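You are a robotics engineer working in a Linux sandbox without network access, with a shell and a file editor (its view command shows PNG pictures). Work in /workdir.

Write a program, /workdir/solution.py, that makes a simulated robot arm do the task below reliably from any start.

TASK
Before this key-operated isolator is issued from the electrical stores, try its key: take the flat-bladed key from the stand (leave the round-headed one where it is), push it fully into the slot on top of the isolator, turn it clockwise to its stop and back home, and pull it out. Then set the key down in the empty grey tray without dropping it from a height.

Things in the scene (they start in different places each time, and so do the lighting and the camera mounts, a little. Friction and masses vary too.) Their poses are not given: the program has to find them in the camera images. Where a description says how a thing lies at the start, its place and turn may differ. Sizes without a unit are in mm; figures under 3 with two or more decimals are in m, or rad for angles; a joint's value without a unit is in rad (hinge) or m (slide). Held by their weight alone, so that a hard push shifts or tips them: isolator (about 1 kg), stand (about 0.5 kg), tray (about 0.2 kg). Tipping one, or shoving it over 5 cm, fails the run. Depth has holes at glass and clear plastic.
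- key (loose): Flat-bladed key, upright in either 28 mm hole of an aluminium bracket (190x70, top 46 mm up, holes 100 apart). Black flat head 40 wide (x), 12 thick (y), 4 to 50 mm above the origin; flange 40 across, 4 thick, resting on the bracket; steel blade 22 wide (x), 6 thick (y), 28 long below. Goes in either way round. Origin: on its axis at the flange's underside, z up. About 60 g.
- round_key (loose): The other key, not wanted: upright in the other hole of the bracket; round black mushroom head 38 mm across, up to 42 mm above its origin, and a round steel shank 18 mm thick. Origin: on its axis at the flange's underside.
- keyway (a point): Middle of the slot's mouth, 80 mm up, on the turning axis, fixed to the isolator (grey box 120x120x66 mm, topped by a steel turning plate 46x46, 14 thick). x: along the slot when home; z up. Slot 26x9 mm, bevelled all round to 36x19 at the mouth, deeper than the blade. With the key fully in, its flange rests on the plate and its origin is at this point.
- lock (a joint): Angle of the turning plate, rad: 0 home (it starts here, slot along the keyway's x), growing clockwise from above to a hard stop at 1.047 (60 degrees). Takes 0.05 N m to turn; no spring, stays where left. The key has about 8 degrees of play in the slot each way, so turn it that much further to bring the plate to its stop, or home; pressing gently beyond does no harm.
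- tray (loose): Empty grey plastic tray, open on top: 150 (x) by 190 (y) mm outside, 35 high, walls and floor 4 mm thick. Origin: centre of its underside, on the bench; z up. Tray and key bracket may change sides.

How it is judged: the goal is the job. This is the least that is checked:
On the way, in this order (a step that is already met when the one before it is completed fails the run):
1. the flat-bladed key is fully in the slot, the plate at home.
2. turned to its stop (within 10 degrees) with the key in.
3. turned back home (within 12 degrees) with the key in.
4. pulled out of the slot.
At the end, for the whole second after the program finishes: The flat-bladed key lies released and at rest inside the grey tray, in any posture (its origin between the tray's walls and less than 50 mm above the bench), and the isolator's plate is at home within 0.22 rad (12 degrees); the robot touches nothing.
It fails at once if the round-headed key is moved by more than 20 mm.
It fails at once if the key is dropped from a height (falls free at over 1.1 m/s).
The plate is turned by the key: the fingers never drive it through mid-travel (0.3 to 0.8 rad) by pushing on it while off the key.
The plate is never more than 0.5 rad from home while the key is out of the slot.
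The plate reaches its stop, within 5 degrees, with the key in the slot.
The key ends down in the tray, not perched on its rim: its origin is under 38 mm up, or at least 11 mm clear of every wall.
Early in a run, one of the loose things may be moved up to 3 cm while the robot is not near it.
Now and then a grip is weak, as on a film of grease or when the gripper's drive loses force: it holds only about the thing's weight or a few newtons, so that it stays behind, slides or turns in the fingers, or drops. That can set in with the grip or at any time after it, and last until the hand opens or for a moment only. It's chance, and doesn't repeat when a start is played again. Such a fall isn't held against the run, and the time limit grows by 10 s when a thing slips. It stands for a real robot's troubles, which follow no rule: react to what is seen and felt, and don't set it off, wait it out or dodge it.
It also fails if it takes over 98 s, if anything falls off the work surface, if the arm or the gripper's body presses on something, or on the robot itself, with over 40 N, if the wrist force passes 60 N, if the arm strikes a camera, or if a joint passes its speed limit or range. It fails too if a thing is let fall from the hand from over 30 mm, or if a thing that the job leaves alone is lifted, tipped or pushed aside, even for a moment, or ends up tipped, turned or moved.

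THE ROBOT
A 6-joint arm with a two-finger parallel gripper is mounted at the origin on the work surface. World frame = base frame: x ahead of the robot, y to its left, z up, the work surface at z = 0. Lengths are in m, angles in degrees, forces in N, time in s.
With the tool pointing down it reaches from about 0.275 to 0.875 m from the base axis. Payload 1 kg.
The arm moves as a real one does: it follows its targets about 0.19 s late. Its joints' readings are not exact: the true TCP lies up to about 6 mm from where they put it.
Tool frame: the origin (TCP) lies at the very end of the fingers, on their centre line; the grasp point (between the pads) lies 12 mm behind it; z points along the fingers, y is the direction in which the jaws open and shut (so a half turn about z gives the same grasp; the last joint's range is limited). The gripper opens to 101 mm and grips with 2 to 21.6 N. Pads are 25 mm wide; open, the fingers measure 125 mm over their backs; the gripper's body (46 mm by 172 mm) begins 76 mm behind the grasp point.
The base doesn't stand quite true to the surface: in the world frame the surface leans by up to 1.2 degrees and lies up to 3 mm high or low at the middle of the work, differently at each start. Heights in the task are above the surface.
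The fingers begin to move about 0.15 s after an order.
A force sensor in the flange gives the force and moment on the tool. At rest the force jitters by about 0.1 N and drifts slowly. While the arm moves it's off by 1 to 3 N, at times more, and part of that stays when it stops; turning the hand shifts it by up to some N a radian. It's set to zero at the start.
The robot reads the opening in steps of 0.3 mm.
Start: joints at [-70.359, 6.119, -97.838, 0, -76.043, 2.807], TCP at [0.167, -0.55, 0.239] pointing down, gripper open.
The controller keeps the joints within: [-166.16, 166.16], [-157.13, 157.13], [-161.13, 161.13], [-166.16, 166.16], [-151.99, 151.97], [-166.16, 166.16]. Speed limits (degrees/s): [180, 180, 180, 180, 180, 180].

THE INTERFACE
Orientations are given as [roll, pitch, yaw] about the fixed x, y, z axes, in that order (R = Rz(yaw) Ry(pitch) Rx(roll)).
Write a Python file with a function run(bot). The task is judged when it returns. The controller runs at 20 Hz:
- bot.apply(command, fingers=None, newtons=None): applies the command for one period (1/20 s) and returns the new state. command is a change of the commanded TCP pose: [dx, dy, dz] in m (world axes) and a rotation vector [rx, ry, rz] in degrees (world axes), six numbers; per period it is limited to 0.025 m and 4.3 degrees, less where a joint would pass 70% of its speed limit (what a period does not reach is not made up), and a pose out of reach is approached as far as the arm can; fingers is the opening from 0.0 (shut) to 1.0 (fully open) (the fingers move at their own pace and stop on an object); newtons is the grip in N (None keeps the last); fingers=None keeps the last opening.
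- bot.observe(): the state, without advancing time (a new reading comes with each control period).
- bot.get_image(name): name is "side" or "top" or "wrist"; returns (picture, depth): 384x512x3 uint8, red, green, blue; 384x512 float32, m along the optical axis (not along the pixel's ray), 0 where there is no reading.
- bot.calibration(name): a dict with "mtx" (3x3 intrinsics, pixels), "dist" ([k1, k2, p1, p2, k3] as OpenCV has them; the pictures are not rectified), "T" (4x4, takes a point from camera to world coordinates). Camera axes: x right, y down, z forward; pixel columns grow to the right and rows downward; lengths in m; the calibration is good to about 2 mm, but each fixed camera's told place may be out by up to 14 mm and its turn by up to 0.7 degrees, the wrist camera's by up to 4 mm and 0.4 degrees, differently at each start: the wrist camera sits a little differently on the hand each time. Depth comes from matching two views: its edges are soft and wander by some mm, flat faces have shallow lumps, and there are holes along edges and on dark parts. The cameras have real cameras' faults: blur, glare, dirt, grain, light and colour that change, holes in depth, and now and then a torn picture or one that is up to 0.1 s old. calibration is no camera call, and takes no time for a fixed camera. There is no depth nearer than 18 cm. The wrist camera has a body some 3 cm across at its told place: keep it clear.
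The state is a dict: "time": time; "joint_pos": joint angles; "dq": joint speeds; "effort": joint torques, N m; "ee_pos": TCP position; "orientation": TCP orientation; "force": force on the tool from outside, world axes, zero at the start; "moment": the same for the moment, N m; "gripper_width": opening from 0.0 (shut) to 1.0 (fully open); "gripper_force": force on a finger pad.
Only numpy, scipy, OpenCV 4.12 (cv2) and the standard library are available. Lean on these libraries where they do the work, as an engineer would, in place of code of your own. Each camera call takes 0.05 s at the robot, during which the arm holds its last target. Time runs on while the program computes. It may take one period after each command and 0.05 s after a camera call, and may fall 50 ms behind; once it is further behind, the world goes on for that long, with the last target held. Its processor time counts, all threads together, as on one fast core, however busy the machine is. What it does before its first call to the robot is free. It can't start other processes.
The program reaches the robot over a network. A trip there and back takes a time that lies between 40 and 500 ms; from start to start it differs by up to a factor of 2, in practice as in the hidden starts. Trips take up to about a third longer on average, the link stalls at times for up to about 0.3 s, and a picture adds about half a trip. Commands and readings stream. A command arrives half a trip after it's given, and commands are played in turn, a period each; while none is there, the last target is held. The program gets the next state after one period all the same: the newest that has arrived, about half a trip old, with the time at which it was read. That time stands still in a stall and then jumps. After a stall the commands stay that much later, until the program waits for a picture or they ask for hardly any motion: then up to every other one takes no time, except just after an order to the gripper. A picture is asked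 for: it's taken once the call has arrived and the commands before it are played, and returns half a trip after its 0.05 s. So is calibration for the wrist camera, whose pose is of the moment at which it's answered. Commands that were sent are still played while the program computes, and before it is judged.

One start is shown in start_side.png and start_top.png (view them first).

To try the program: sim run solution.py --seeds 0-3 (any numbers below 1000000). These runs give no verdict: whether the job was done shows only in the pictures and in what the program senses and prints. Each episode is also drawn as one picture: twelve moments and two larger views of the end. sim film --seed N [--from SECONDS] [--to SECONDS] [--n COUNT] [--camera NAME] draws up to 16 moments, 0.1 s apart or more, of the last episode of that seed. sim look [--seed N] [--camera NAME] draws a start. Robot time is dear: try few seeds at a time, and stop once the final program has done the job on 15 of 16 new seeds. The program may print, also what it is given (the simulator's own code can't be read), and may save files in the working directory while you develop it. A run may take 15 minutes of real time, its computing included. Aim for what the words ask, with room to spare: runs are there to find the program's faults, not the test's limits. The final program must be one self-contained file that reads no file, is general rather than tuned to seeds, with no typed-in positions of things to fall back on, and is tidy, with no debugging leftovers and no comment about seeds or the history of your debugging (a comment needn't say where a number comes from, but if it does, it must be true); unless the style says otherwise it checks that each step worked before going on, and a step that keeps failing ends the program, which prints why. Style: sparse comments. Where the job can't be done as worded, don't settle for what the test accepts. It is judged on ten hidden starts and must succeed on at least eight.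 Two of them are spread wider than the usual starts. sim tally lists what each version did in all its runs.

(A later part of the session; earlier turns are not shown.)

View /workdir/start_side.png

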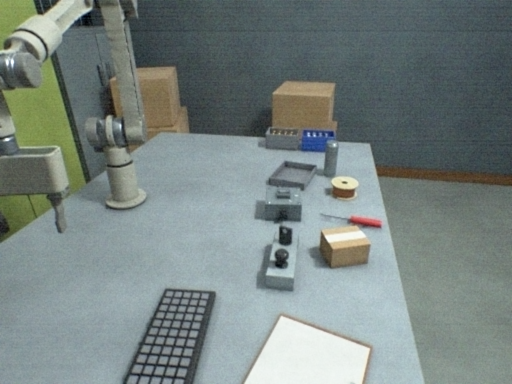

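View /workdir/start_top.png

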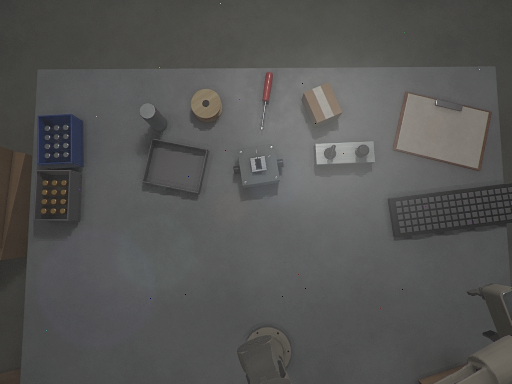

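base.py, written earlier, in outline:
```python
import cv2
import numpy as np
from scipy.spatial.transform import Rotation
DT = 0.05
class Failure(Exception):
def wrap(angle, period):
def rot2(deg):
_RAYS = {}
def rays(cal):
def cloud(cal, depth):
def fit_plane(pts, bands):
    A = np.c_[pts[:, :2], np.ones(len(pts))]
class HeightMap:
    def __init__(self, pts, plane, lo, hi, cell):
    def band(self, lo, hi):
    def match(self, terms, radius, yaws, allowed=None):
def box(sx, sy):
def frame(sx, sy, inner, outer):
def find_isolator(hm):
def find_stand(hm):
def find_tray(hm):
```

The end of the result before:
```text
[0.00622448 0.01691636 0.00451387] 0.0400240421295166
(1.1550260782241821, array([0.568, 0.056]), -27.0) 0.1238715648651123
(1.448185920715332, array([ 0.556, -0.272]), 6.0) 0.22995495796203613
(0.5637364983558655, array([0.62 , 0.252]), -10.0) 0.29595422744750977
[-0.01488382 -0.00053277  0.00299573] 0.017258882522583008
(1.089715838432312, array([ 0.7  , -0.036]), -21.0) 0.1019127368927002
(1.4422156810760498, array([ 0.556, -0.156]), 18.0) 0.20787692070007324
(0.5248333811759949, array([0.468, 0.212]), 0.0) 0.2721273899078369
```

```bash
cd /workdir; cat > p1.py <<'E'
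import pickle
E
cat base.py >> p1.py; cat >> p1.py <<'E'

def down(yaw):
    return Rotation.from_euler('xyz',[180,0,yaw],degrees=True)
LOG=[]
class Arm:
    def __init__(s,bot):
        s.bot=bot; s.s=bot.observe(); s.p=s.s['ee_pos'].copy(); s.R=Rotation.from_euler('xyz',s.s['orientation'],degrees=True)
    def step(s,p,R,**k):
        s.s=s.bot.apply(np.r_[p-s.p,(R*s.R.inv()).as_rotvec(degrees=True)],**k); s.p=np.array(p); s.R=R
        LOG.append((s.s,s.p,s.R.as_euler('xyz',degrees=True)))
    def move(s,p,R,v=.3,w=55):
        p0,R0=s.p,s.R; rv=(R*R0.inv()).as_rotvec()
        T=max(1.5*np.linalg.norm(p-p0)/v,1.5*np.degrees(np.linalg.norm(rv))/w,.5); n=int(T/DT)+1
        for i in range(1,n+1):
            u=i/n;u=u*u*(3-2*u)
            s.step(p0+(p-p0)*u,Rotation.from_rotvec(rv*u)*R0)
    def wait(s,t,**k):
        for _ in range(int(t/DT)): s.step(s.p,s.R,**k)
def run(bot):
    cal=bot.calibration('top')
    tops=[bot.get_image('top') for _ in range(2)]
    hm,pl=survey(cal,[t[1] for t in tops])
    iso,st,tr=find_isolator(hm),find_stand(hm),find_tray(hm); print(iso,st,tr,pl)
    a=Arm(bot); V={'top':(cal,tops),'found':(iso,st,tr,pl)}
    def shot(name):
        a.wait(1.2)
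        im=[bot.get_image('wrist') for _ in range(2)]; c=bot.calibration('wrist'); a.wait(.1)
        V[name]=(c,im,a.s); print(name,a.s['time'],a.s['ee_pos']-a.p,a.s['orientation'],a.R.as_euler('xyz',degrees=True),a.s['force'])
    a.move(np.r_[st[1],.19],down(st[2]),v=.4);shot('stand')
    for k in (1,-1):
        a.move(np.r_[st[1]+rot2(st[2])@[0,k*.05],.15],down(st[2]));shot('key%d'%k)
    a.move(np.r_[iso[1],.19],down(iso[2]));shot('iso_hi')
    a.move(np.r_[iso[1],.14],down(iso[2]));shot('iso')
    a.move(np.r_[iso[1],.14],down(iso[2]+70));shot('iso70')
    a.move(np.r_[tr[1],.19],down(tr[2]));shot('tray')
    pickle.dump((V,LOG),open('d/p1_%d_%d.pkl'%(iso[1][0]*1000,iso[1][1]*1000),'wb'))
E
sim run p1.py --seeds 3-6
```

```text
seed 3: ran (24.72 s, 0.28 s of it while the program computed)
  peaks (forces smoothed over 0.04 s; joint_speed as a share of its limit): {'wrist_N': 1.21, 'joint_speed': 0.47}
  printed:
    (1.2468831539154053, array([ 0.608, -0.12 ]), 3.0) (1.4163641929626465, array([ 0.62 , -0.316]), 6.0) (0.47590723633766174, array([0.456, 0.252]), 0.0) [ 0.01588122 -0.0029837  -0.00383222]
    stand 4.8 [ 0.00136722 -0.00685874  0.01353374] [179.9040427   -1.42513466   6.03160734] [180.   0.   6.] [-2.91345703 -0.18910133 -1.12954625]
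    key1 7.2667 [ 0.00138392 -0.00687574  0.01358418] [179.89679578  -1.4305025    6.03399917] [-180.    0.    6.] [-1.63137607  0.23457154 -0.19447868]
    key-1 9.7167 [ 0.00138191 -0.00680847  0.01350825] [179.91461182  -1.43157721   6.0254613 ] [-180.    0.    6.] [-2.13007217  0.41660504 -1.11529184]
    iso_hi 12.875 [ 0.00131738 -0.00686439  0.01347072] [179.90119001  -1.41980536   3.03414707] [-180.    0.    3.] [-2.21683799  0.05591238 -1.54260987]
    iso 15.4667 [ 0.00138771 -0.00686009  0.01351582] [179.90438124  -1.42787462   3.03115763] [-180.    0.    3.] [-2.37087179  0.41691155 -0.81893152]
    iso70 19.325 [ 0.0013474  -0.00685891  0.01347102] [179.90952839  -1.4246788   73.0299332 ] [-180.    0.   73.] [-2.09957947 -1.71009962 -0.66411521]
    tray 23.2667 [ 0.00136963 -0.00682387  0.01348947] [ 1.79903456e+02 -1.42552717e+00  3.30625125e-02] [-1.80000000e+02  0.00000000e+00  1.27222187e-14] [-1.60803     0.07961298 -0.44427738]
seed 4: ran (26.77 s, 0.28 s of it while the program computed)
  peaks (forces smoothed over 0.04 s; joint_speed as a share of its limit): {'wrist_N': 1.14, 'joint_speed': 0.4}
  printed:
    (1.089715838432312, array([ 0.7  , -0.036]), -21.0) (1.4422156810760498, array([ 0.556, -0.156]), 18.0) (0.5248333811759949, array([0.468, 0.212]), 0.0) [-0.01488382 -0.00053277  0.00299573]
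    stand 5.5667 [ 0.00152246 -0.00624827  0.00758446] [179.90130442  -0.82973424  18.04240859] [-180.    0.   18.] [ 6.05123703 -0.6558834   0.01524996]
    key1 8.3583 [ 0.00152343 -0.0062847   0.00762571] [179.89251679  -0.83298087  18.04521587] [180.   0.  18.] [ 6.80773193 -0.69929153  0.20408583]
    key-1 11.075 [ 0.00148427 -0.00623682  0.00756622] [179.90806242  -0.82757401  18.03851627] [180.   0.  18.] [ 6.30606856 -0.59451843  0.20985882]
    iso_hi 14.35 [ 0.00153059 -0.00627672  0.0075879 ] [179.89880549  -0.83204012 -20.95882725] [-180.    0.  -21.] [ 3.64551342 -0.87779126  0.22894065]
    iso 17.0833 [ 0.00151776 -0.00622548  0.0075755 ] [179.89895915  -0.82925477 -20.95444601] [-180.    0.  -21.] [ 3.26412304 -1.16659559  0.38933721]
    iso70 21.3 [ 0.00150558 -0.00629155  0.00751353] [179.90397718  -0.82860411  49.04034227] [-180.    0.   49.] [7.09276229 1.67223652 0.15835025]
    tray 25.25 [ 0.00146511 -0.00628583  0.00749038] [ 1.79893886e+02 -8.20767191e-01  4.52600810e-02] [180.   0.   0.] [ 4.41077055 -1.17328701 -0.16777439]
seed 5: ran (29.02 s, 0.28 s of it while the program computed)
  peaks (forces smoothed over 0.04 s; joint_speed as a share of its limit): {'wrist_N': 1.03, 'joint_speed': 0.34}
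  printed:
    (1.1749229431152344, array([ 0.684, -0.004]), -15.0) (1.4504139423370361, array([0.544, 0.348]), -12.0) (0.5357723832130432, array([ 0.448, -0.14 ]), -10.0) [-0.00057517  0.01669801 -0.0143063 ]
    stand 7.0083 [-0.0007746  -0.00053159  0.00017631] [ 1.79842039e+02 -4.11435872e-02 -1.19678316e+01] [-180.    0.  -12.] [-1.13902168 -3.32610619 -0.23456806]
    key1 9.7667 [-0.00072677 -0.00052222  0.00014817] [ 1.79844955e+02 -4.48773439e-02 -1.19688295e+01] [-180.    0.  -12.] [-1.70475177 -2.42851111  0.53526351]
    key-1 12.5167 [-0.00074251 -0.00050547  0.00013258] [ 1.79849267e+02 -4.38737632e-02 -1.19705059e+01] [-180.    0.  -12.] [-1.55194965 -2.38573842 -0.07952595]
    iso_hi 16.4333 [-0.00077536 -0.00047046  0.00014753] [ 1.79848007e+02 -3.96044645e-02 -1.49645606e+01] [-180.    0.  -15.] [-2.10568481 -2.49349236  0.12534904]
    iso 19.2333 [-0.00074601 -0.00052932  0.00014809] [ 1.79842080e+02 -4.64369655e-02 -1.49630421e+01] [-180.    0.  -15.] [-1.58127592 -2.58539035 -0.32932863]
    iso70 23.4667 [-0.00078935 -0.00050849  0.00012059] [ 1.79848205e+02 -4.09233768e-02  5.50326558e+01] [180.   0.  55.] [ 0.21772047 -5.76865892 -0.0373105 ]
    tray 27.4917 [-0.00077101 -0.00050993  0.00016454] [ 1.79844649e+02 -4.50460624e-02 -9.96900603e+00] [-180.    0.  -10.] [-1.46612813 -2.56680531  0.14018454]
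seed 6: ran (28.52 s, 0.28 s of it while the program computed)
  peaks (forces smoothed over 0.04 s; joint_speed as a share of its limit): {'wrist_N': 1.12, 'joint_speed': 0.31}
  printed:
    (1.1286892890930176, array([0.5  , 0.056]), -9.0) (1.4447782039642334, array([0.648, 0.372]), -24.0) (0.5576637387275696, array([ 0.42 , -0.244]), 10.0) [-0.01201998 -0.00393367  0.0078601 ]
    stand 6.9333 [ 0.00148492 -0.0063075   0.00760365] [179.89366001  -0.83342984 -23.95706721] [-180.    0.  -24.] [-4.28826493 -0.02239258  0.12681164]
    key1 9.8 [ 0.00154628 -0.00631293  0.00763482] [179.89527147  -0.84453797 -23.95298538] [-180.    0.  -24.] [-4.22048595 -0.09456499  0.03193828]
    key-1 12.5667 [ 0.00154108 -0.00630091  0.00763629] [179.90095689  -0.84250806 -23.95578989] [-180.    0.  -24.] [-4.21457321 -0.19026729 -0.07355293]
    iso_hi 16.2917 [ 0.00148232 -0.00627401  0.00755309] [179.90064771  -0.82765594  -8.95628787] [-180.    0.   -9.] [-4.91960566 -0.47547836  0.44408384]
    iso 19.0417 [ 0.00150593 -0.00632923  0.00759646] [179.8931823   -0.83672895  -8.95431052] [180.   0.  -9.] [-5.43733946 -0.46002294 -0.38396593]
    iso70 23.2 [ 0.00152341 -0.00630864  0.0075675 ] [179.89985982  -0.83485914  61.04167064] [180.   0.  61.] [-6.79450461 -5.73613587  0.02736071]
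    tray 27.0083 [ 0.00149468 -0.00631356  0.00760126] [179.89960172  -0.83503635  10.04071761] [-180.    0.   10.] [-5.97968258 -1.3538128   0.03968631]
seed 3 drawn, picture: /workdir/pics/film_7_3.png
seed 4 drawn, picture: /workdir/pics/film_7_4.png
seed 5 drawn, picture: /workdir/pics/film_7_5.png
seed 6 drawn, picture: /workdir/pics/film_7_6.png
4 run
```

```bash
cd /workdir; cat > v2.py <<'E'
from base import *
import pickle,glob,time
A=[];B=[]
for f in sorted(glob.glob('d/p1*')):
    V,L=pickle.load(open(f,'rb'))
    a=[];b=[]
    for n in ('stand','key1','key-1','iso'):
        c,im,s=V[n]
        P=cloud(c,im[0][1]); z=cv2.applyColorMap(np.nan_to_num(np.clip((P[...,2]+.02)/.13*255,0,255)).astype(np.uint8),cv2.COLORMAP_TURBO); z[im[0][1]==0]=0
        a.append(im[0][0][...,::-1]);b.append(z)
    A.append(np.hstack(a));B.append(np.hstack(b))
cv2.imwrite('m.png',np.vstack(A));cv2.imwrite('m2.png',np.vstack(B))
for s,p,r in L[:125:2]: print(s['time'],np.round((s['ee_pos']-p)*1000,1),np.round(p,3),np.round(s['force'],2),np.round(s['moment'],3))
E
python3 v2.py
```

View /workdir/m.png

View /workdir/m2.png

```text
0.9417 [-0.5 -0.4  0. ] [ 0.165 -0.544  0.231] [ 1.18  1.01 -0.42] [ 0.027 -0.036 -0.015]
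1.0 [-4.1 -3.9  0.2] [ 0.169 -0.54   0.23 ] [ 1.03  0.93 -0.36] [ 0.036 -0.031 -0.018]
1.1333 [-11.  -10.8   1.1] [ 0.176 -0.533  0.23 ] [ 1.06  0.72 -0.08] [ 0.021 -0.032 -0.017]
1.2333 [-20.9 -20.5   2. ] [ 0.186 -0.523  0.229] [ 1.06  0.51 -0.47] [ 0.025 -0.025 -0.02 ]
1.275 [-33.3 -32.9   3.6] [ 0.198 -0.511  0.227] [ 0.84  0.69 -0.41] [ 0.032 -0.009 -0.01 ]
1.425 [-42.9 -46.9   8.9] [ 0.213 -0.496  0.226] [ 1.36 -0.61 -0.1 ] [-0.023 -0.004 -0.009]
1.5333 [-52.6 -59.2  13. ] [ 0.231 -0.479  0.224] [ 0.26 -0.06 -0.45] [ 0.043 -0.022 -0.006]
1.6333 [-65.3 -71.9  14.3] [ 0.249 -0.46   0.222] [-0.6  -0.86 -0.16] [-0.027  0.038 -0.006]
1.7333 [-74.6 -81.8  15.4] [ 0.27 -0.44  0.22] [ 0.85 -0.9  -1.12] [-0.009 -0.01  -0.   ]
1.8333 [-82.8 -90.2  16.8] [ 0.291 -0.419  0.218] [ 1.49  0.39 -0.31] [ 0.011 -0.004 -0.01 ]
1.9167 [-92.  -99.7  17.9] [ 0.314 -0.396  0.215] [ 1.62 -0.31 -0.08] [ 0.008 -0.003 -0.007]
2.0167 [ -97.5 -105.4   18.7] [ 0.337 -0.373  0.213] [ 0.24 -0.76  0.69] [-0.018 -0.026  0.003]
2.1 [-104.9 -112.9   19.6] [ 0.36 -0.35  0.21] [ 0.4  -1.29  0.83] [-0.011 -0.012  0.002]
2.2333 [-100.7 -108.9   19.4] [ 0.384 -0.327  0.208] [ 1.82 -0.32 -0.61] [-0.006 -0.047 -0.002]
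2.325 [-103.7 -112.    19.8] [ 0.407 -0.304  0.206] [ 1.24 -0.75  0.48] [-0.029 -0.049  0.012]
2.4333 [-101.7 -110.1   19.7] [ 0.43  -0.282  0.203] [ 2.38 -1.75 -0.34] [-0.031 -0.069  0.025]
2.5333 [-100.2 -108.7   19.5] [ 0.451 -0.26   0.201] [ 1.07 -1.09 -0.07] [-0.015 -0.047  0.023]
2.6333 [ -97.5 -105.8   19.5] [ 0.472 -0.24   0.199] [ 2.41 -1.74  1.11] [-0.032 -0.07   0.028]
2.7333 [ -93.6 -101.5   19.1] [ 0.49  -0.221  0.197] [ 4.28 -1.1   0.57] [-0.025 -0.101  0.027]
2.8417 [-86.9 -93.5  17.2] [ 0.508 -0.204  0.195] [ 4.76 -0.29 -0.7 ] [-0.013 -0.124  0.033]
2.9333 [-81.9 -88.6  16.9] [ 0.523 -0.189  0.194] [3.73 0.19 0.52] [-0.013 -0.131  0.036]
3.0333 [-73.7 -80.3  15.9] [ 0.535 -0.177  0.192] [ 4.14 -0.97 -1.22] [-0.015 -0.132  0.04 ]
3.1333 [-64.2 -70.6  14.7] [ 0.545 -0.167  0.191] [4.7  0.41 0.94] [-0.011 -0.14   0.045]
3.2333 [-53.3 -59.5  13.4] [ 0.552 -0.16   0.19 ] [ 6.12 -0.96 -1.08] [-0.009 -0.169  0.055]
3.3 [-46.1 -52.1  12.5] [ 0.556 -0.156  0.19 ] [ 6.55 -0.71  0.76] [ 0.007 -0.164  0.053]
3.4333 [-27.9 -33.6  10.3] [ 0.556 -0.156  0.19 ] [ 7.63 -1.36 -0.2 ] [-0.002 -0.197  0.065]
3.5333 [-16.5 -22.7   9.1] [ 0.556 -0.156  0.19 ] [6.13 0.02 0.24] [ 0.006 -0.183  0.06 ]
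3.6167 [ -9.1 -15.8   8.4] [ 0.556 -0.156  0.19 ] [ 6.7   0.46 -0.33] [ 0.016 -0.2    0.063]
3.7167 [ -3.3 -10.4   7.7] [ 0.556 -0.156  0.19 ] [ 6.35 -0.59  0.41] [-0.003 -0.18   0.064]
3.825 [-0.4 -7.9  7.5] [ 0.556 -0.156  0.19 ] [ 5.89 -0.32  0.43] [-0.003 -0.169  0.057]
3.9417 [ 0.7 -7.   7.6] [ 0.556 -0.156  0.19 ] [ 5.89 -0.38 -0.28] [ 0.009 -0.168  0.06 ]
3.9667 [ 0.8 -7.   7.6] [ 0.556 -0.156  0.19 ] [ 5.84 -0.42 -0.27] [ 0.005 -0.167  0.055]
3.9667 [ 0.8 -7.   7.6] [ 0.556 -0.156  0.19 ] [ 5.84 -0.42 -0.27] [ 0.005 -0.167  0.055]
4.2417 [ 1.3 -6.6  7.6] [ 0.556 -0.156  0.19 ] [ 5.98 -0.83 -0.14] [-0.006 -0.161  0.06 ]
4.3333 [ 1.4 -6.5  7.6] [ 0.556 -0.156  0.19 ] [ 6.08 -0.53 -0.13] [-0.009 -0.177  0.061]
4.4333 [ 1.5 -6.4  7.6] [ 0.556 -0.156  0.19 ] [ 6.03 -0.77  0.07] [-0.011 -0.166  0.064]
4.5417 [ 1.5 -6.3  7.6] [ 0.556 -0.156  0.19 ] [ 5.92 -0.68 -0.12] [-0.011 -0.173  0.056]
5.5667 [ 1.5 -6.2  7.6] [ 0.556 -0.156  0.19 ] [ 6.05 -0.66  0.02] [-0.007 -0.166  0.063]
5.6667 [  2.9 -10.4  11.1] [ 0.555 -0.152  0.187] [ 6.01 -0.71  0.01] [-0.009 -0.17   0.061]
5.7417 [  6.2 -20.5  19.6] [ 0.551 -0.142  0.178] [ 6.06 -0.73 -0.04] [-0.004 -0.172  0.059]
5.8833 [ 10.3 -33.3  30.3] [ 0.547 -0.129  0.167] [ 5.74 -0.68 -0.01] [-0.01  -0.16   0.059]
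5.9833 [ 15.  -44.2  39.8] [ 0.543 -0.117  0.157] [ 6.52 -1.49  0.3 ] [-0.049 -0.208  0.057]
6.075 [ 15.8 -46.6  42.1] [ 0.541 -0.11   0.151] [ 6.54 -1.39  0.2 ] [-0.059 -0.189  0.068]
6.1833 [ 12.  -36.8  33.4] [ 0.541 -0.108  0.15 ] [ 6.   -1.04  0.18] [-0.03  -0.173  0.061]
6.275 [  8.2 -26.1  24.3] [ 0.541 -0.108  0.15 ] [ 5.59 -1.23 -0.47] [-0.021 -0.173  0.066]
6.375 [  4.5 -15.5  15.5] [ 0.541 -0.108  0.15 ] [ 5.93 -0.55 -0.42] [ 0.003 -0.164  0.067]
6.45 [  2.6 -10.4  11.2] [ 0.541 -0.108  0.15 ] [ 5.97  0.11 -1.1 ] [ 0.054 -0.156  0.065]
6.5833 [ 2.1 -7.4  8.9] [ 0.541 -0.108  0.15 ] [ 5.73 -0.38  0.19] [-0.001 -0.162  0.058]
6.675 [ 2.2 -6.9  8.6] [ 0.541 -0.108  0.15 ] [ 6.34 -1.05  0.3 ] [-0.011 -0.18   0.058]
6.775 [ 1.9 -6.7  8.2] [ 0.541 -0.108  0.15 ] [ 6.39 -0.85  0.1 ] [-0.022 -0.18   0.069]
6.8583 [ 1.8 -6.6  7.9] [ 0.541 -0.108  0.15 ] [ 6.53 -0.94  0.31] [-0.019 -0.186  0.067]
6.9667 [ 1.7 -6.6  7.8] [ 0.541 -0.108  0.15 ] [ 6.76 -1.07  0.2 ] [-0.024 -0.184  0.07 ]
7.0667 [ 1.6 -6.5  7.8] [ 0.541 -0.108  0.15 ] [ 6.46 -1.1   0.36] [-0.03  -0.183  0.067]
7.175 [ 1.6 -6.4  7.7] [ 0.541 -0.108  0.15 ] [ 6.69 -0.97  0.35] [-0.026 -0.197  0.075]
7.275 [ 1.5 -6.3  7.7] [ 0.541 -0.108  0.15 ] [ 6.68 -1.08  0.41] [-0.022 -0.191  0.069]
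8.3583 [ 1.5 -6.3  7.6] [ 0.541 -0.108  0.15 ] [ 6.81 -0.7   0.2 ] [-0.015 -0.196  0.075]
8.45 [-1.1  2.   7.6] [ 0.543 -0.117  0.15 ] [ 6.94 -0.8   0.12] [-0.013 -0.191  0.071]
8.5417 [-7.8 22.3  7.6] [ 0.55  -0.137  0.15 ] [ 6.86 -0.83  0.32] [-0.01  -0.192  0.074]
8.65 [-16.   47.7   7.6] [ 0.558 -0.162  0.15 ] [ 6.96 -0.84  0.16] [-0.019 -0.197  0.071]
8.75 [-23.4  69.6   7.3] [ 0.566 -0.186  0.15 ] [ 5.65  0.29 -0.7 ] [ 0.06  -0.133  0.064]
8.85 [-24.4  73.2   7.1] [ 0.571 -0.201  0.15 ] [ 5.34  0.6  -0.48] [ 0.026 -0.151  0.059]
8.9583 [-17.9  55.3   7.4] [ 0.571 -0.204  0.15 ] [7.55 0.83 0.02] [ 0.04  -0.178  0.067]
9.0583 [-10.7  32.4   7.1] [ 0.571 -0.204  0.15 ] [ 5.99 -0.34  0.7 ] [-0.023 -0.179  0.06 ]
```

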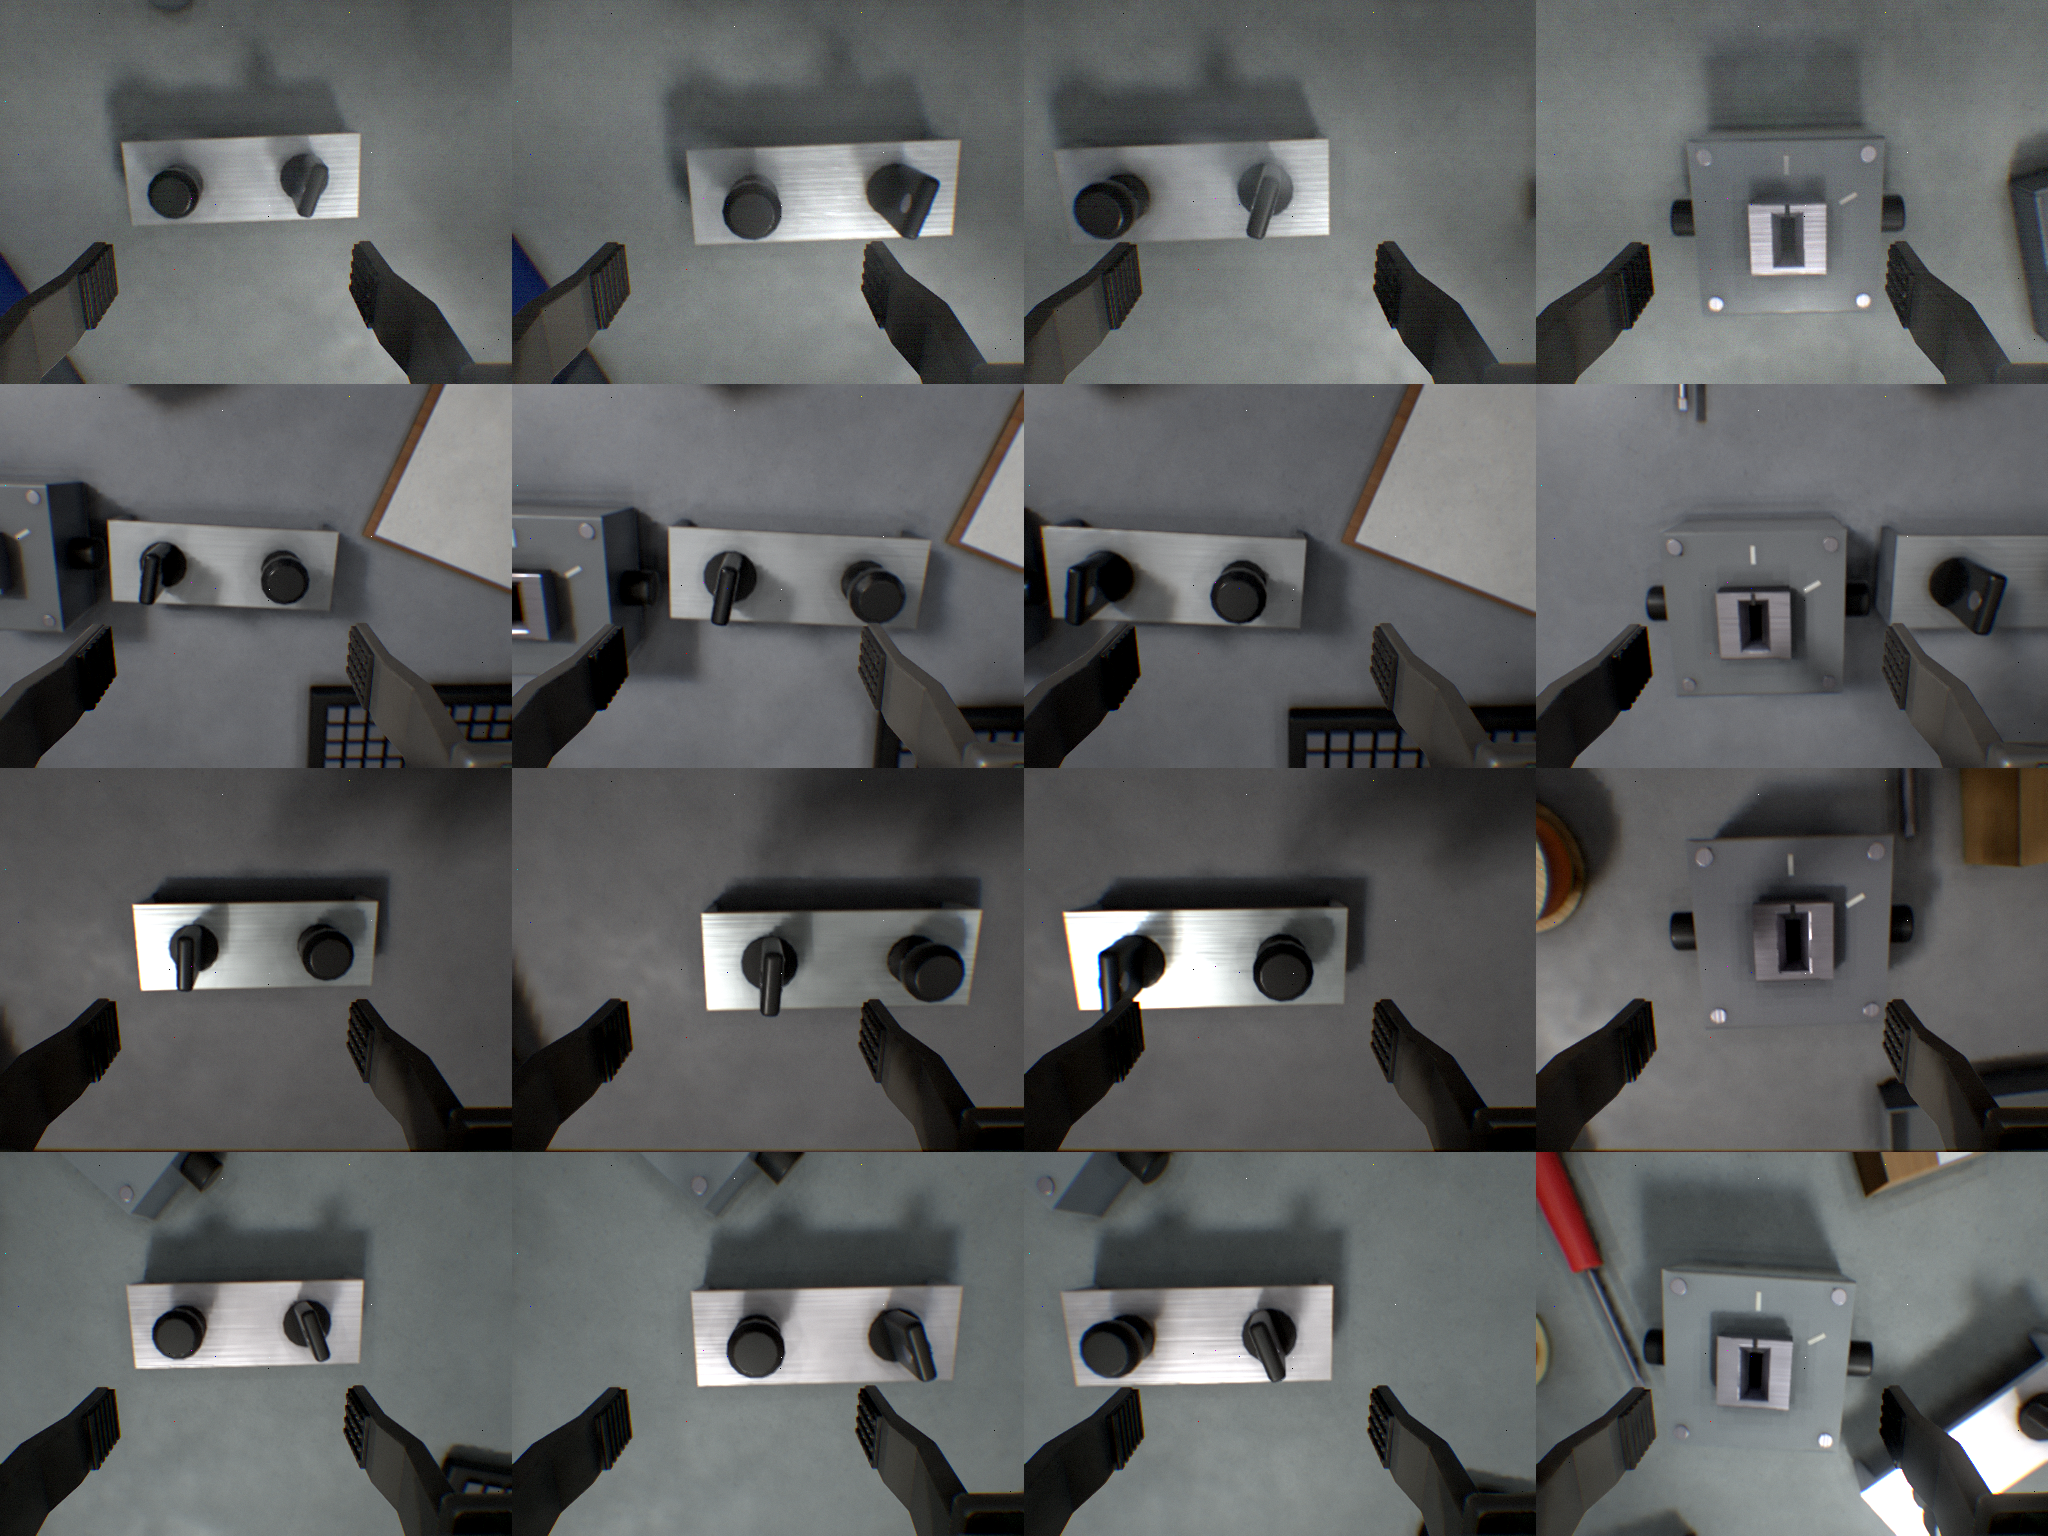

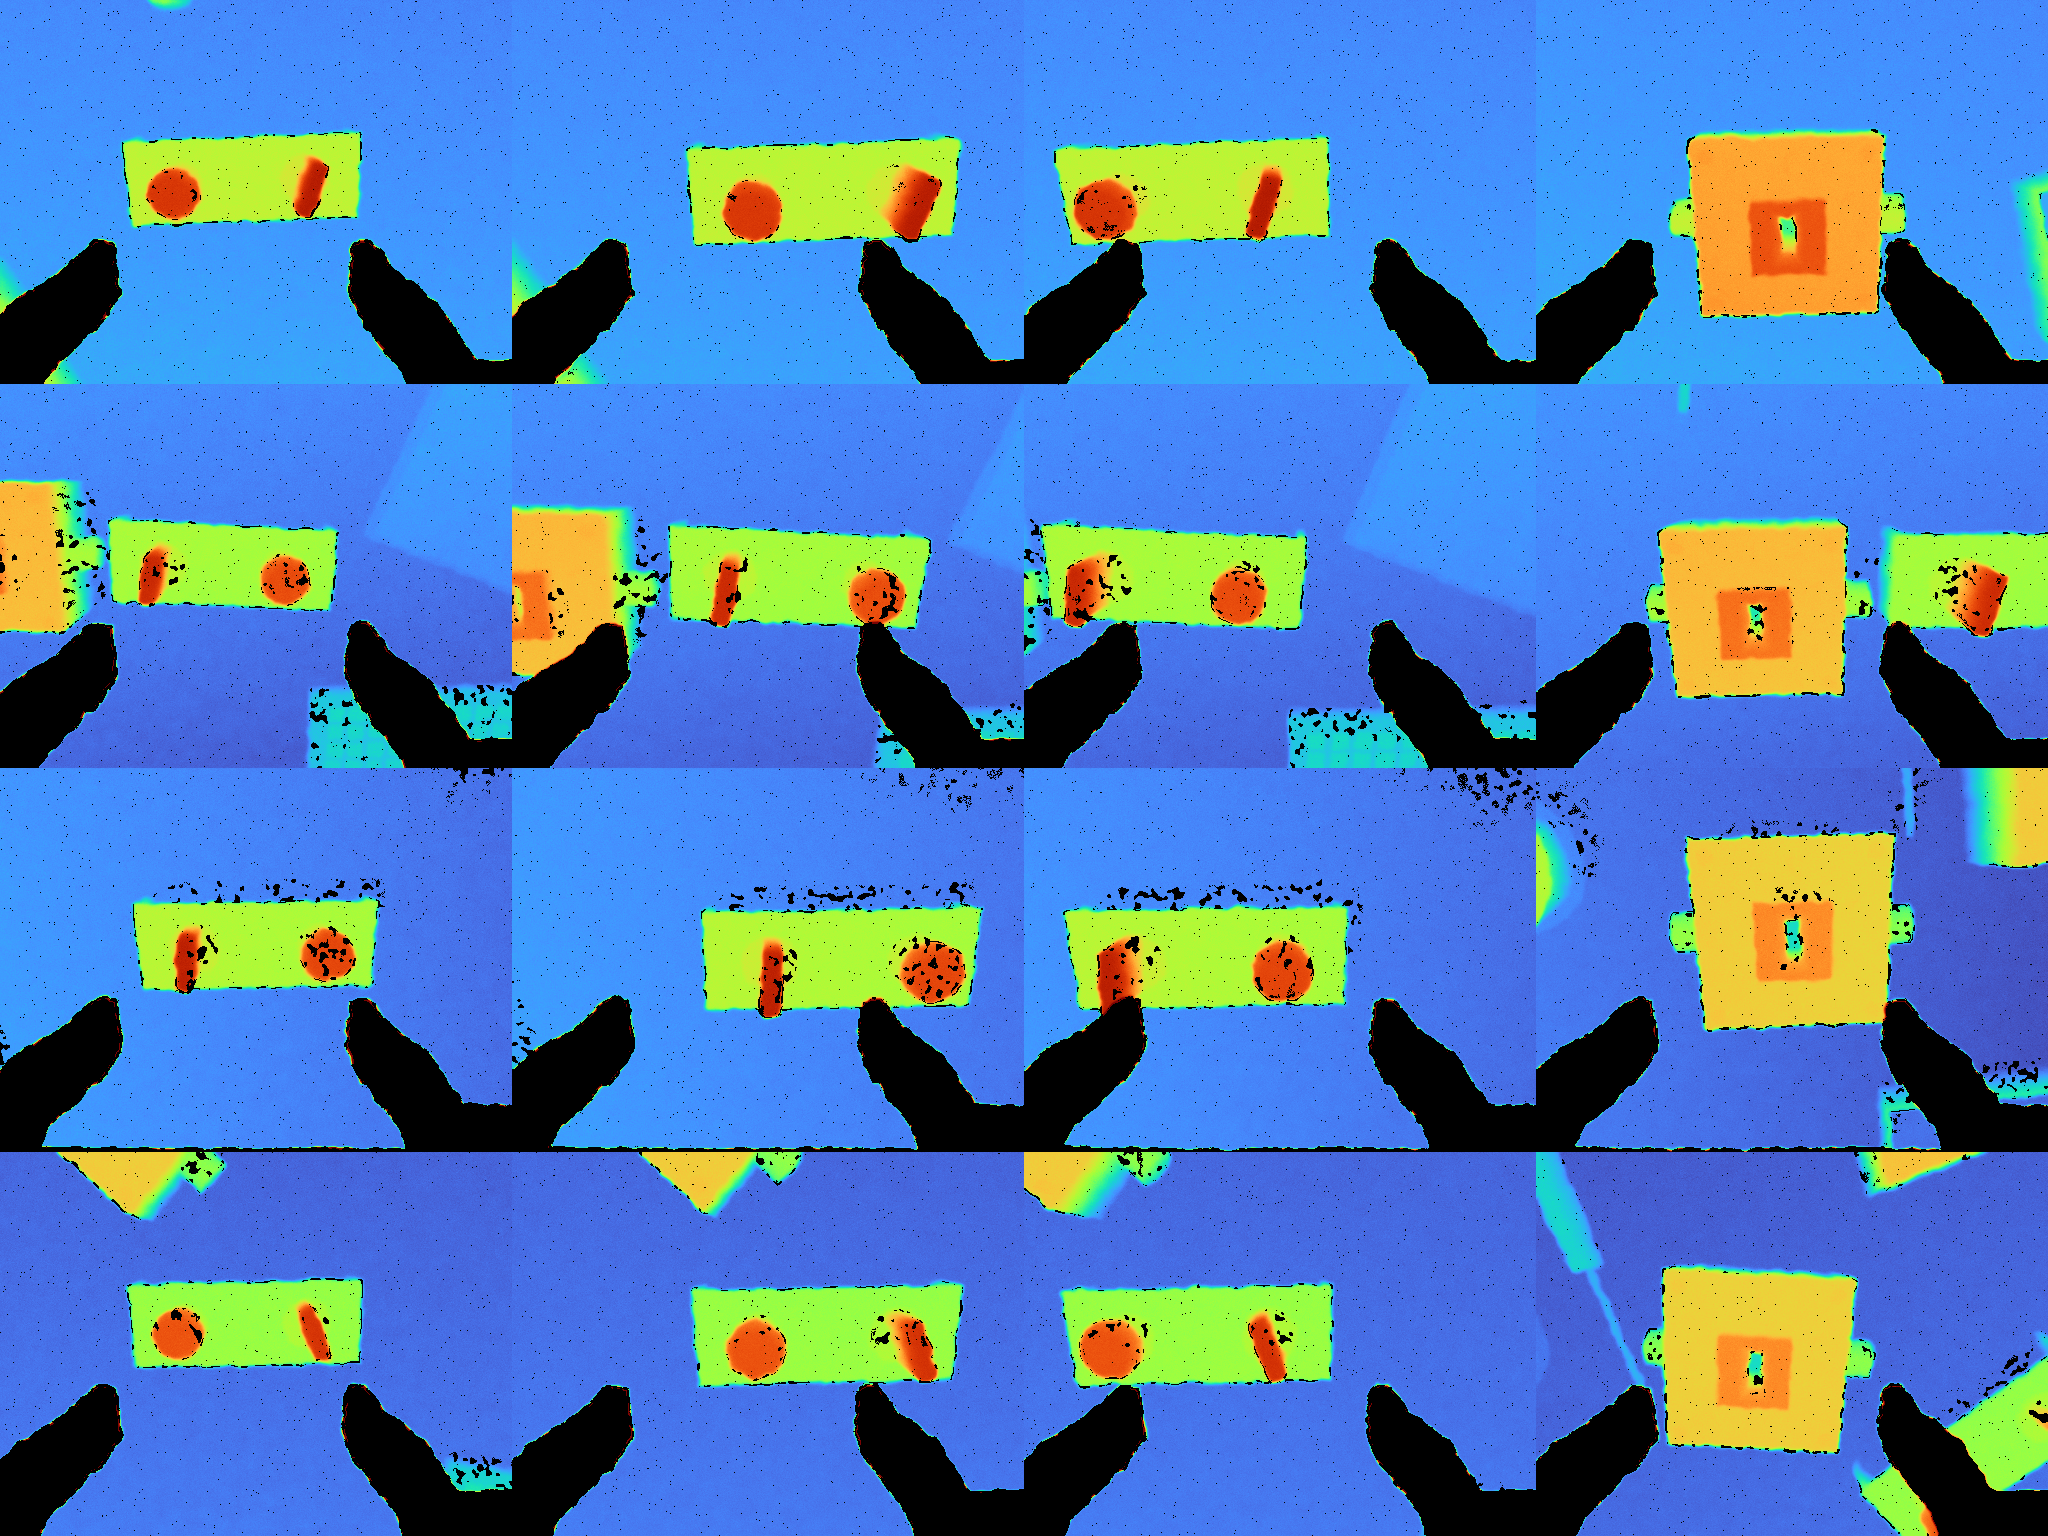

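```bash
cd /workdir; cat > vis.py <<'E'
from base import *

class View:
    """A wrist picture with the height of every pixel above the bench."""

    def __init__(self, cal, rgb, depth):
        self.cal, self.rgb, self.depth = cal, rgb, depth
        self.pts = cloud(cal, depth)
        few = self.pts[::6, ::6].reshape(-1, 3)
        few = few[np.abs(few[:, 2]) < .03]
        self.plane = fit_plane(few, (.012, .005, .003, .002))
        h = self.pts[..., 2] - self.pts[..., :2] @ self.plane[:2].astype(np.float32) - np.float32(self.plane[2])
        seen = (depth > 0).astype(np.float32)
        h = np.nan_to_num(h)
        weight = cv2.GaussianBlur(seen, (0, 0), 2)
        self.h = np.where(seen > 0, h, cv2.GaussianBlur(h, (0, 0), 2) / np.maximum(weight, 1e-3))

    def point(self, xy, height):
        xy = np.asarray(xy)
        return np.concatenate([xy, (xy @ self.plane[:2] + self.plane[2] + height)[..., None]], -1)

    def pixels(self, points):
        T = self.cal["T"]
        p = (points - T[:3, 3]) @ T[:3, :3]
        uv = cv2.projectPoints(p.reshape(-1, 1, 3), np.zeros(3), np.zeros(3), self.cal["mtx"], self.cal["dist"])[0]
        return uv.reshape(*points.shape[:-1], 2).astype(np.float32)

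    def level(self, xy, radius, height):
        """Median height of what lies near xy at about the given height."""
        near = (np.linalg.norm(self.pts[::2, ::2, :2] - xy, axis=-1) < radius)
        h = self.h[::2, ::2][near]
        h = h[np.abs(h - height) < .006]
        return float(np.median(h)) if len(h) > 8 else None

    def outline(self, xy, radius, height, below):
        """Outline (world xy) of the face at that height which lies nearest to xy."""
        T = self.cal["T"]
        d = rays(self.cal) @ T[:3, :3].T.astype(np.float32)
        n = np.r_[-self.plane[:2], 1]
        t = (self.plane[2] + height - n @ T[:3, 3]) / (d @ n)
        flat = T[:2, 3] + d[..., :2] * t[..., None]
        mask = ((self.h > height - below) & (np.linalg.norm(flat - xy, axis=-1) < radius)).astype(np.uint8)
        mask = cv2.morphologyEx(mask, cv2.MORPH_CLOSE, np.ones((3, 3), np.uint8))
        contours = cv2.findContours(mask, cv2.RETR_EXTERNAL, cv2.CHAIN_APPROX_NONE)[0]
        if not contours:
            return None
        c = max(contours, key=cv2.contourArea)[:, 0]
        return flat[c[:, 1], c[:, 0]]

from scipy.optimize import least_squares
def fit_rect(outline):
    (cx, cy), (sx, sy), yaw = cv2.minAreaRect((outline * 1000).astype(np.float32))
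    def miss(q):
        local = (outline * 1000 - q[:2]) @ rot2(q[2])
        return np.max(np.abs(local) - q[3:] / 2, 1)
    q = least_squares(miss, [cx, cy, yaw, sx, sy], loss="soft_l1", f_scale=.7, max_nfev=15).x
    if q[3]<q[4]: q=np.r_[q[:2],q[2]+90,q[4],q[3]]
    return q[:2] / 1000, wrap(q[2],180), q[3:] / 1000
E
cat > v3.py <<'E'
from vis import *
import pickle,glob,time
np.set_printoptions(precision=1,suppress=True)
tiles=[]
for f in sorted(glob.glob('d/p1*')):
    V,L=pickle.load(open(f,'rb')); iso,st,tr,pl=V['found']; print(f); row=[]
    def tile(v,xy,h,yaw):
        g=np.stack(np.mgrid[-120:120,-120:120],-1)*-.0003@rot2(yaw).T+xy
        uv=v.pixels(v.point(g,h)); t=cv2.remap(v.rgb,uv,None,1)[...,::-1].copy(); t=cv2.convertScaleAbs(t,alpha=1.4)
        return t
    for n in ('iso_hi','iso','iso70'):
        c,im,s=V[n]
        for k in range(2):
            t=time.time();v=View(c,*im[k])
            hb=v.level(iso[1],.05,.066);b=fit_rect(v.outline(iso[1],.1,hb,.005))
            hp=v.level(b[0],.022,hb+.014);p=fit_rect(v.outline(b[0],.04,hp,.004))
            print(n,'box',b[0]*1e3,'%.1f'%wrap(b[1],90),b[2]*1e3,'plate',p[0]*1e3,'%.1f'%wrap(p[1],90),p[2]*1e3,'h',np.array([hb,hp,v.point(p[0],hp)[2]])*1e3,np.degrees(v.plane[:2]),'%.3f'%(time.time()-t))
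        t=tile(v,p[0],hp,wrap(p[1],90)); cv2.rectangle(t,(43,43),(197,197),(0,0,255),1);cv2.rectangle(t,(88,60),(152,180),(0,255,0),1);row.append(t)
    for n in ('stand','key1','key-1'):
        c,im,s=V[n]
        v=View(c,*im[0]);hb=v.level(st[1],.03,.046);b=fit_rect(v.outline(st[1],.115,hb,.005))
        print(n,b[0]*1e3,'%.1f'%b[1],b[2]*1e3,hb)
        for sg in (1,-1):
            xy=b[0]+rot2(b[1])@[sg*.05,0]
            k=fit_rect(v.outline(xy,.035,hb+.046,.012))
            if k[2][1]<.025:
                ht=v.level(k[0],.008,hb+.05);k=fit_rect(v.outline(xy,.035,ht,.007))
                print('   key',k[0]*1e3,(k[0]-xy)*1e3,'%.1f'%k[1],k[2]*1e3,ht-hb)
                t=tile(v,k[0],hb+.004,wrap(k[1],180));cv2.circle(t,(120,120),67,(0,0,255),1);row.append(t)
    tiles.append(np.hstack(row))
cv2.imwrite('m.png',np.vstack(tiles))
E
python3 v3.py
```

View /workdir/m.png

```text
d/p1_500_55.pkl
iso_hi box [486.2  42.8] -7.6 [117.5 116.3] plate [486.3  42.1] -7.7 [46.1 44.7] h [65.9 79.6 85.6] [-0.8  0.5] 0.066
iso_hi box [486.4  42.6] -7.6 [117.6 116.3] plate [486.3  42.3] -8.1 [45.8 44.8] h [66.  79.6 85.5] [-0.8  0.5] 0.030
iso box [486.3  42.4] -7.8 [118.4 116.8] plate [486.3  42.2] -7.6 [46.3 44.7] h [65.9 79.5 85.4] [-0.8  0.5] 0.028
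iso box [486.2  42.4] -7.7 [118.6 116.6] plate [486.4  42.2] -8.2 [46.5 44.5] h [65.9 79.5 85.4] [-0.8  0.5] 0.026
iso70 box [487.6  43.6] -7.5 [117.8 116.9] plate [487.9  43. ] -7.8 [46.4 45.5] h [66.  79.6 85.5] [-0.9  0.3] 0.028
iso70 box [487.7  43.5] -7.4 [117.8 117. ] plate [487.9  43.2] -7.2 [46.6 45.8] h [65.9 79.6 85.5] [-0.9  0.3] 0.025
stand [651.  362.9] 68.3 [186.6  66.7] 0.045925743877887726
   key [636.  316.7] [3.5 0.3] -39.9 [37.1 10.8] 0.049126505851745605
key1 [650.1 363.3] 67.6 [187.4  69.8] 0.04584955796599388
   key [636.2 317.3] [5.2 0.2] -41.3 [36.6 13.6] 0.04913674667477608
key-1 [651.  362.8] 68.5 [186.5  68. ] 0.04585693031549454
   key [635.6 314.6] [ 3.  -1.7] -40.5 [36.8  9.8] 0.049654535949230194
d/p1_608_-120.pkl
iso_hi box [ 589.9 -115.5] 4.0 [118.  116.2] plate [ 588.7 -115.7] 2.7 [45.7 44.6] h [66.  79.4 79.5] [1.2 0.6] 0.027
iso_hi box [ 589.9 -115.6] 4.0 [117.2 116.2] plate [ 588.8 -115.9] 3.8 [46.  44.2] h [66.  79.4 79.6] [1.2 0.6] 0.026
iso box [ 590.1 -115.8] 4.0 [117.9 116.6] plate [ 589.2 -116.2] 4.4 [46.4 44.8] h [66.  79.6 79.6] [1.2 0.6] 0.028
iso box [ 590.  -115.7] 4.0 [118.2 116.6] plate [ 589.2 -115.9] 4.1 [46.5 44.7] h [66.  79.6 79.7] [1.2 0.6] 0.025
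iso70 box [ 589.2 -115.3] 4.1 [117.1 116.6] plate [ 589.4 -115.7] 4.4 [45.5 45.2] h [66.  79.7 79.7] [1.1 0.3] 0.028
iso70 box [ 589.4 -115.2] 4.1 [116.7 116.6] plate [ 589.4 -115.6] 4.5 [45.4 45.3] h [66.  79.6 79.7] [1.1 0.3] 0.026
stand [ 619.2 -307.4] -86.7 [186.4  67.4] 0.045834627002477646
   key [ 616.9 -260. ] [ 0.6 -2.5] -6.7 [36.5 11.7] 0.04985680803656578
key1 [ 618.7 -307.4] -87.0 [185.9  68.2] 0.04590599238872528
   key [ 617.1 -258.9] [ 1.1 -1.5] -5.6 [38.   9.9] 0.04955442249774933
key-1 [ 618.7 -307.4] -86.5 [187.4  69.4] 0.04584789276123047
   key [ 616.8 -261.1] [ 1.2 -3.7] -5.9 [38.6 12.6] 0.04940240830183029
d/p1_683_-4.pkl
iso_hi box [703.9 -23.1] -12.8 [117.3 116.6] plate [704.  -23.4] -12.1 [45.5 44.6] h [66.2 79.8 75.3] [0.1 1. ] 0.027
iso_hi box [704.  -23.1] -12.9 [117.1 116.5] plate [703.8 -23.3] -11.7 [45.4 44.7] h [66.2 79.8 75.3] [0.2 1. ] 0.026
iso box [703.5 -23.6] -12.9 [118.2 117.4] plate [703.8 -23.5] -13.7 [45.9 44.5] h [66.2 79.9 75.5] [0.2 1.1] 0.030
iso box [703.4 -23.7] -13.0 [118.3 117.4] plate [703.9 -23.4] -13.5 [45.8 44.4] h [66.2 79.9 75.4] [0.2 1. ] 0.030
iso70 box [704.5 -19.3] -13.4 [118.5 117.6] plate [704.4 -19.6] -14.0 [46.4 44.7] h [66.2 79.8 75.4] [0.2 1.1] 0.027
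iso70 box [704.5 -19.3] -13.3 [118.7 117.7] plate [704.5 -19.3] -13.8 [46.7 44.8] h [66.2 79.8 75.4] [0.2 1.1] 0.028
stand [543.8 333.9] 78.9 [186.8  67.3] 0.04619969427585602
   key [554.9 380.4] [ 1.5 -2.6] -16.2 [37.4 10.7] 0.04941568523645401
key1 [543.  333.8] 78.8 [188.   68.8] 0.0461033433675766
   key [554.7 381.7] [ 2.  -1.1] -14.5 [39.1  9.4] 0.04984314739704132
key-1 [543.2 333.9] 80.1 [187.2  70. ] 0.046195775270462036
   key [546.  379.1] [-5.8 -4.1] -5.4 [53.3 14.8] 0.049734264612197876
d/p1_700_-36.pkl
iso_hi box [700.1 -28.9] -24.4 [118.2 117.2] plate [700.1 -28.5] -24.2 [46.7 44.4] h [66.7 80.2 75.2] [-0.6  0. ] 0.027
iso_hi box [700.2 -29. ] -24.4 [118.2 116.8] plate [700.1 -28.6] -24.0 [46.2 44.4] h [66.7 80.3 75.1] [-0.6  0. ] 0.028
iso box [700.2 -29.1] -24.4 [118.5 118.1] plate [700.1 -29.1] -24.0 [46.  44.7] h [66.7 80.3 75.5] [-0.6  0. ] 0.028
iso box [700.3 -29.1] -24.4 [118.3 118.1] plate [700.2 -29.1] -24.1 [46.3 44.6] h [66.8 80.3 75.4] [-0.6  0. ] 0.028
iso70 box [700.1 -28.9] -24.3 [118.2 118.1] plate [700.6 -28.8] -24.3 [45.7 45.1] h [66.7 80.3 75.4] [-0.7 -0.1] 0.029
iso70 box [700.3 -28.9] -24.3 [118.4 118. ] plate [700.5 -28.7] -24.6 [45.9 45.3] h [66.8 80.4 75.4] [-0.7 -0.1] 0.027
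stand [ 565.6 -164.2] -70.7 [187.7  67.5] 0.04652146250009537
   key [ 584.7 -209.4] [2.6 2. ] 39.9 [38.  10.2] 0.04962523281574249
key1 [ 565.2 -165. ] -71.1 [188.5  69.6] 0.04640795290470123
   key [ 583.7 -208.9] [2.4 3.4] 38.5 [37.9 11.7] 0.04963435232639313
key-1 [ 564.6 -164.3] -69.8 [188.4  70.1] 0.046497881412506104
   key [ 584.8 -210.9] [3.  0.3] 38.0 [37.3 10.4] 0.04974842071533203
```

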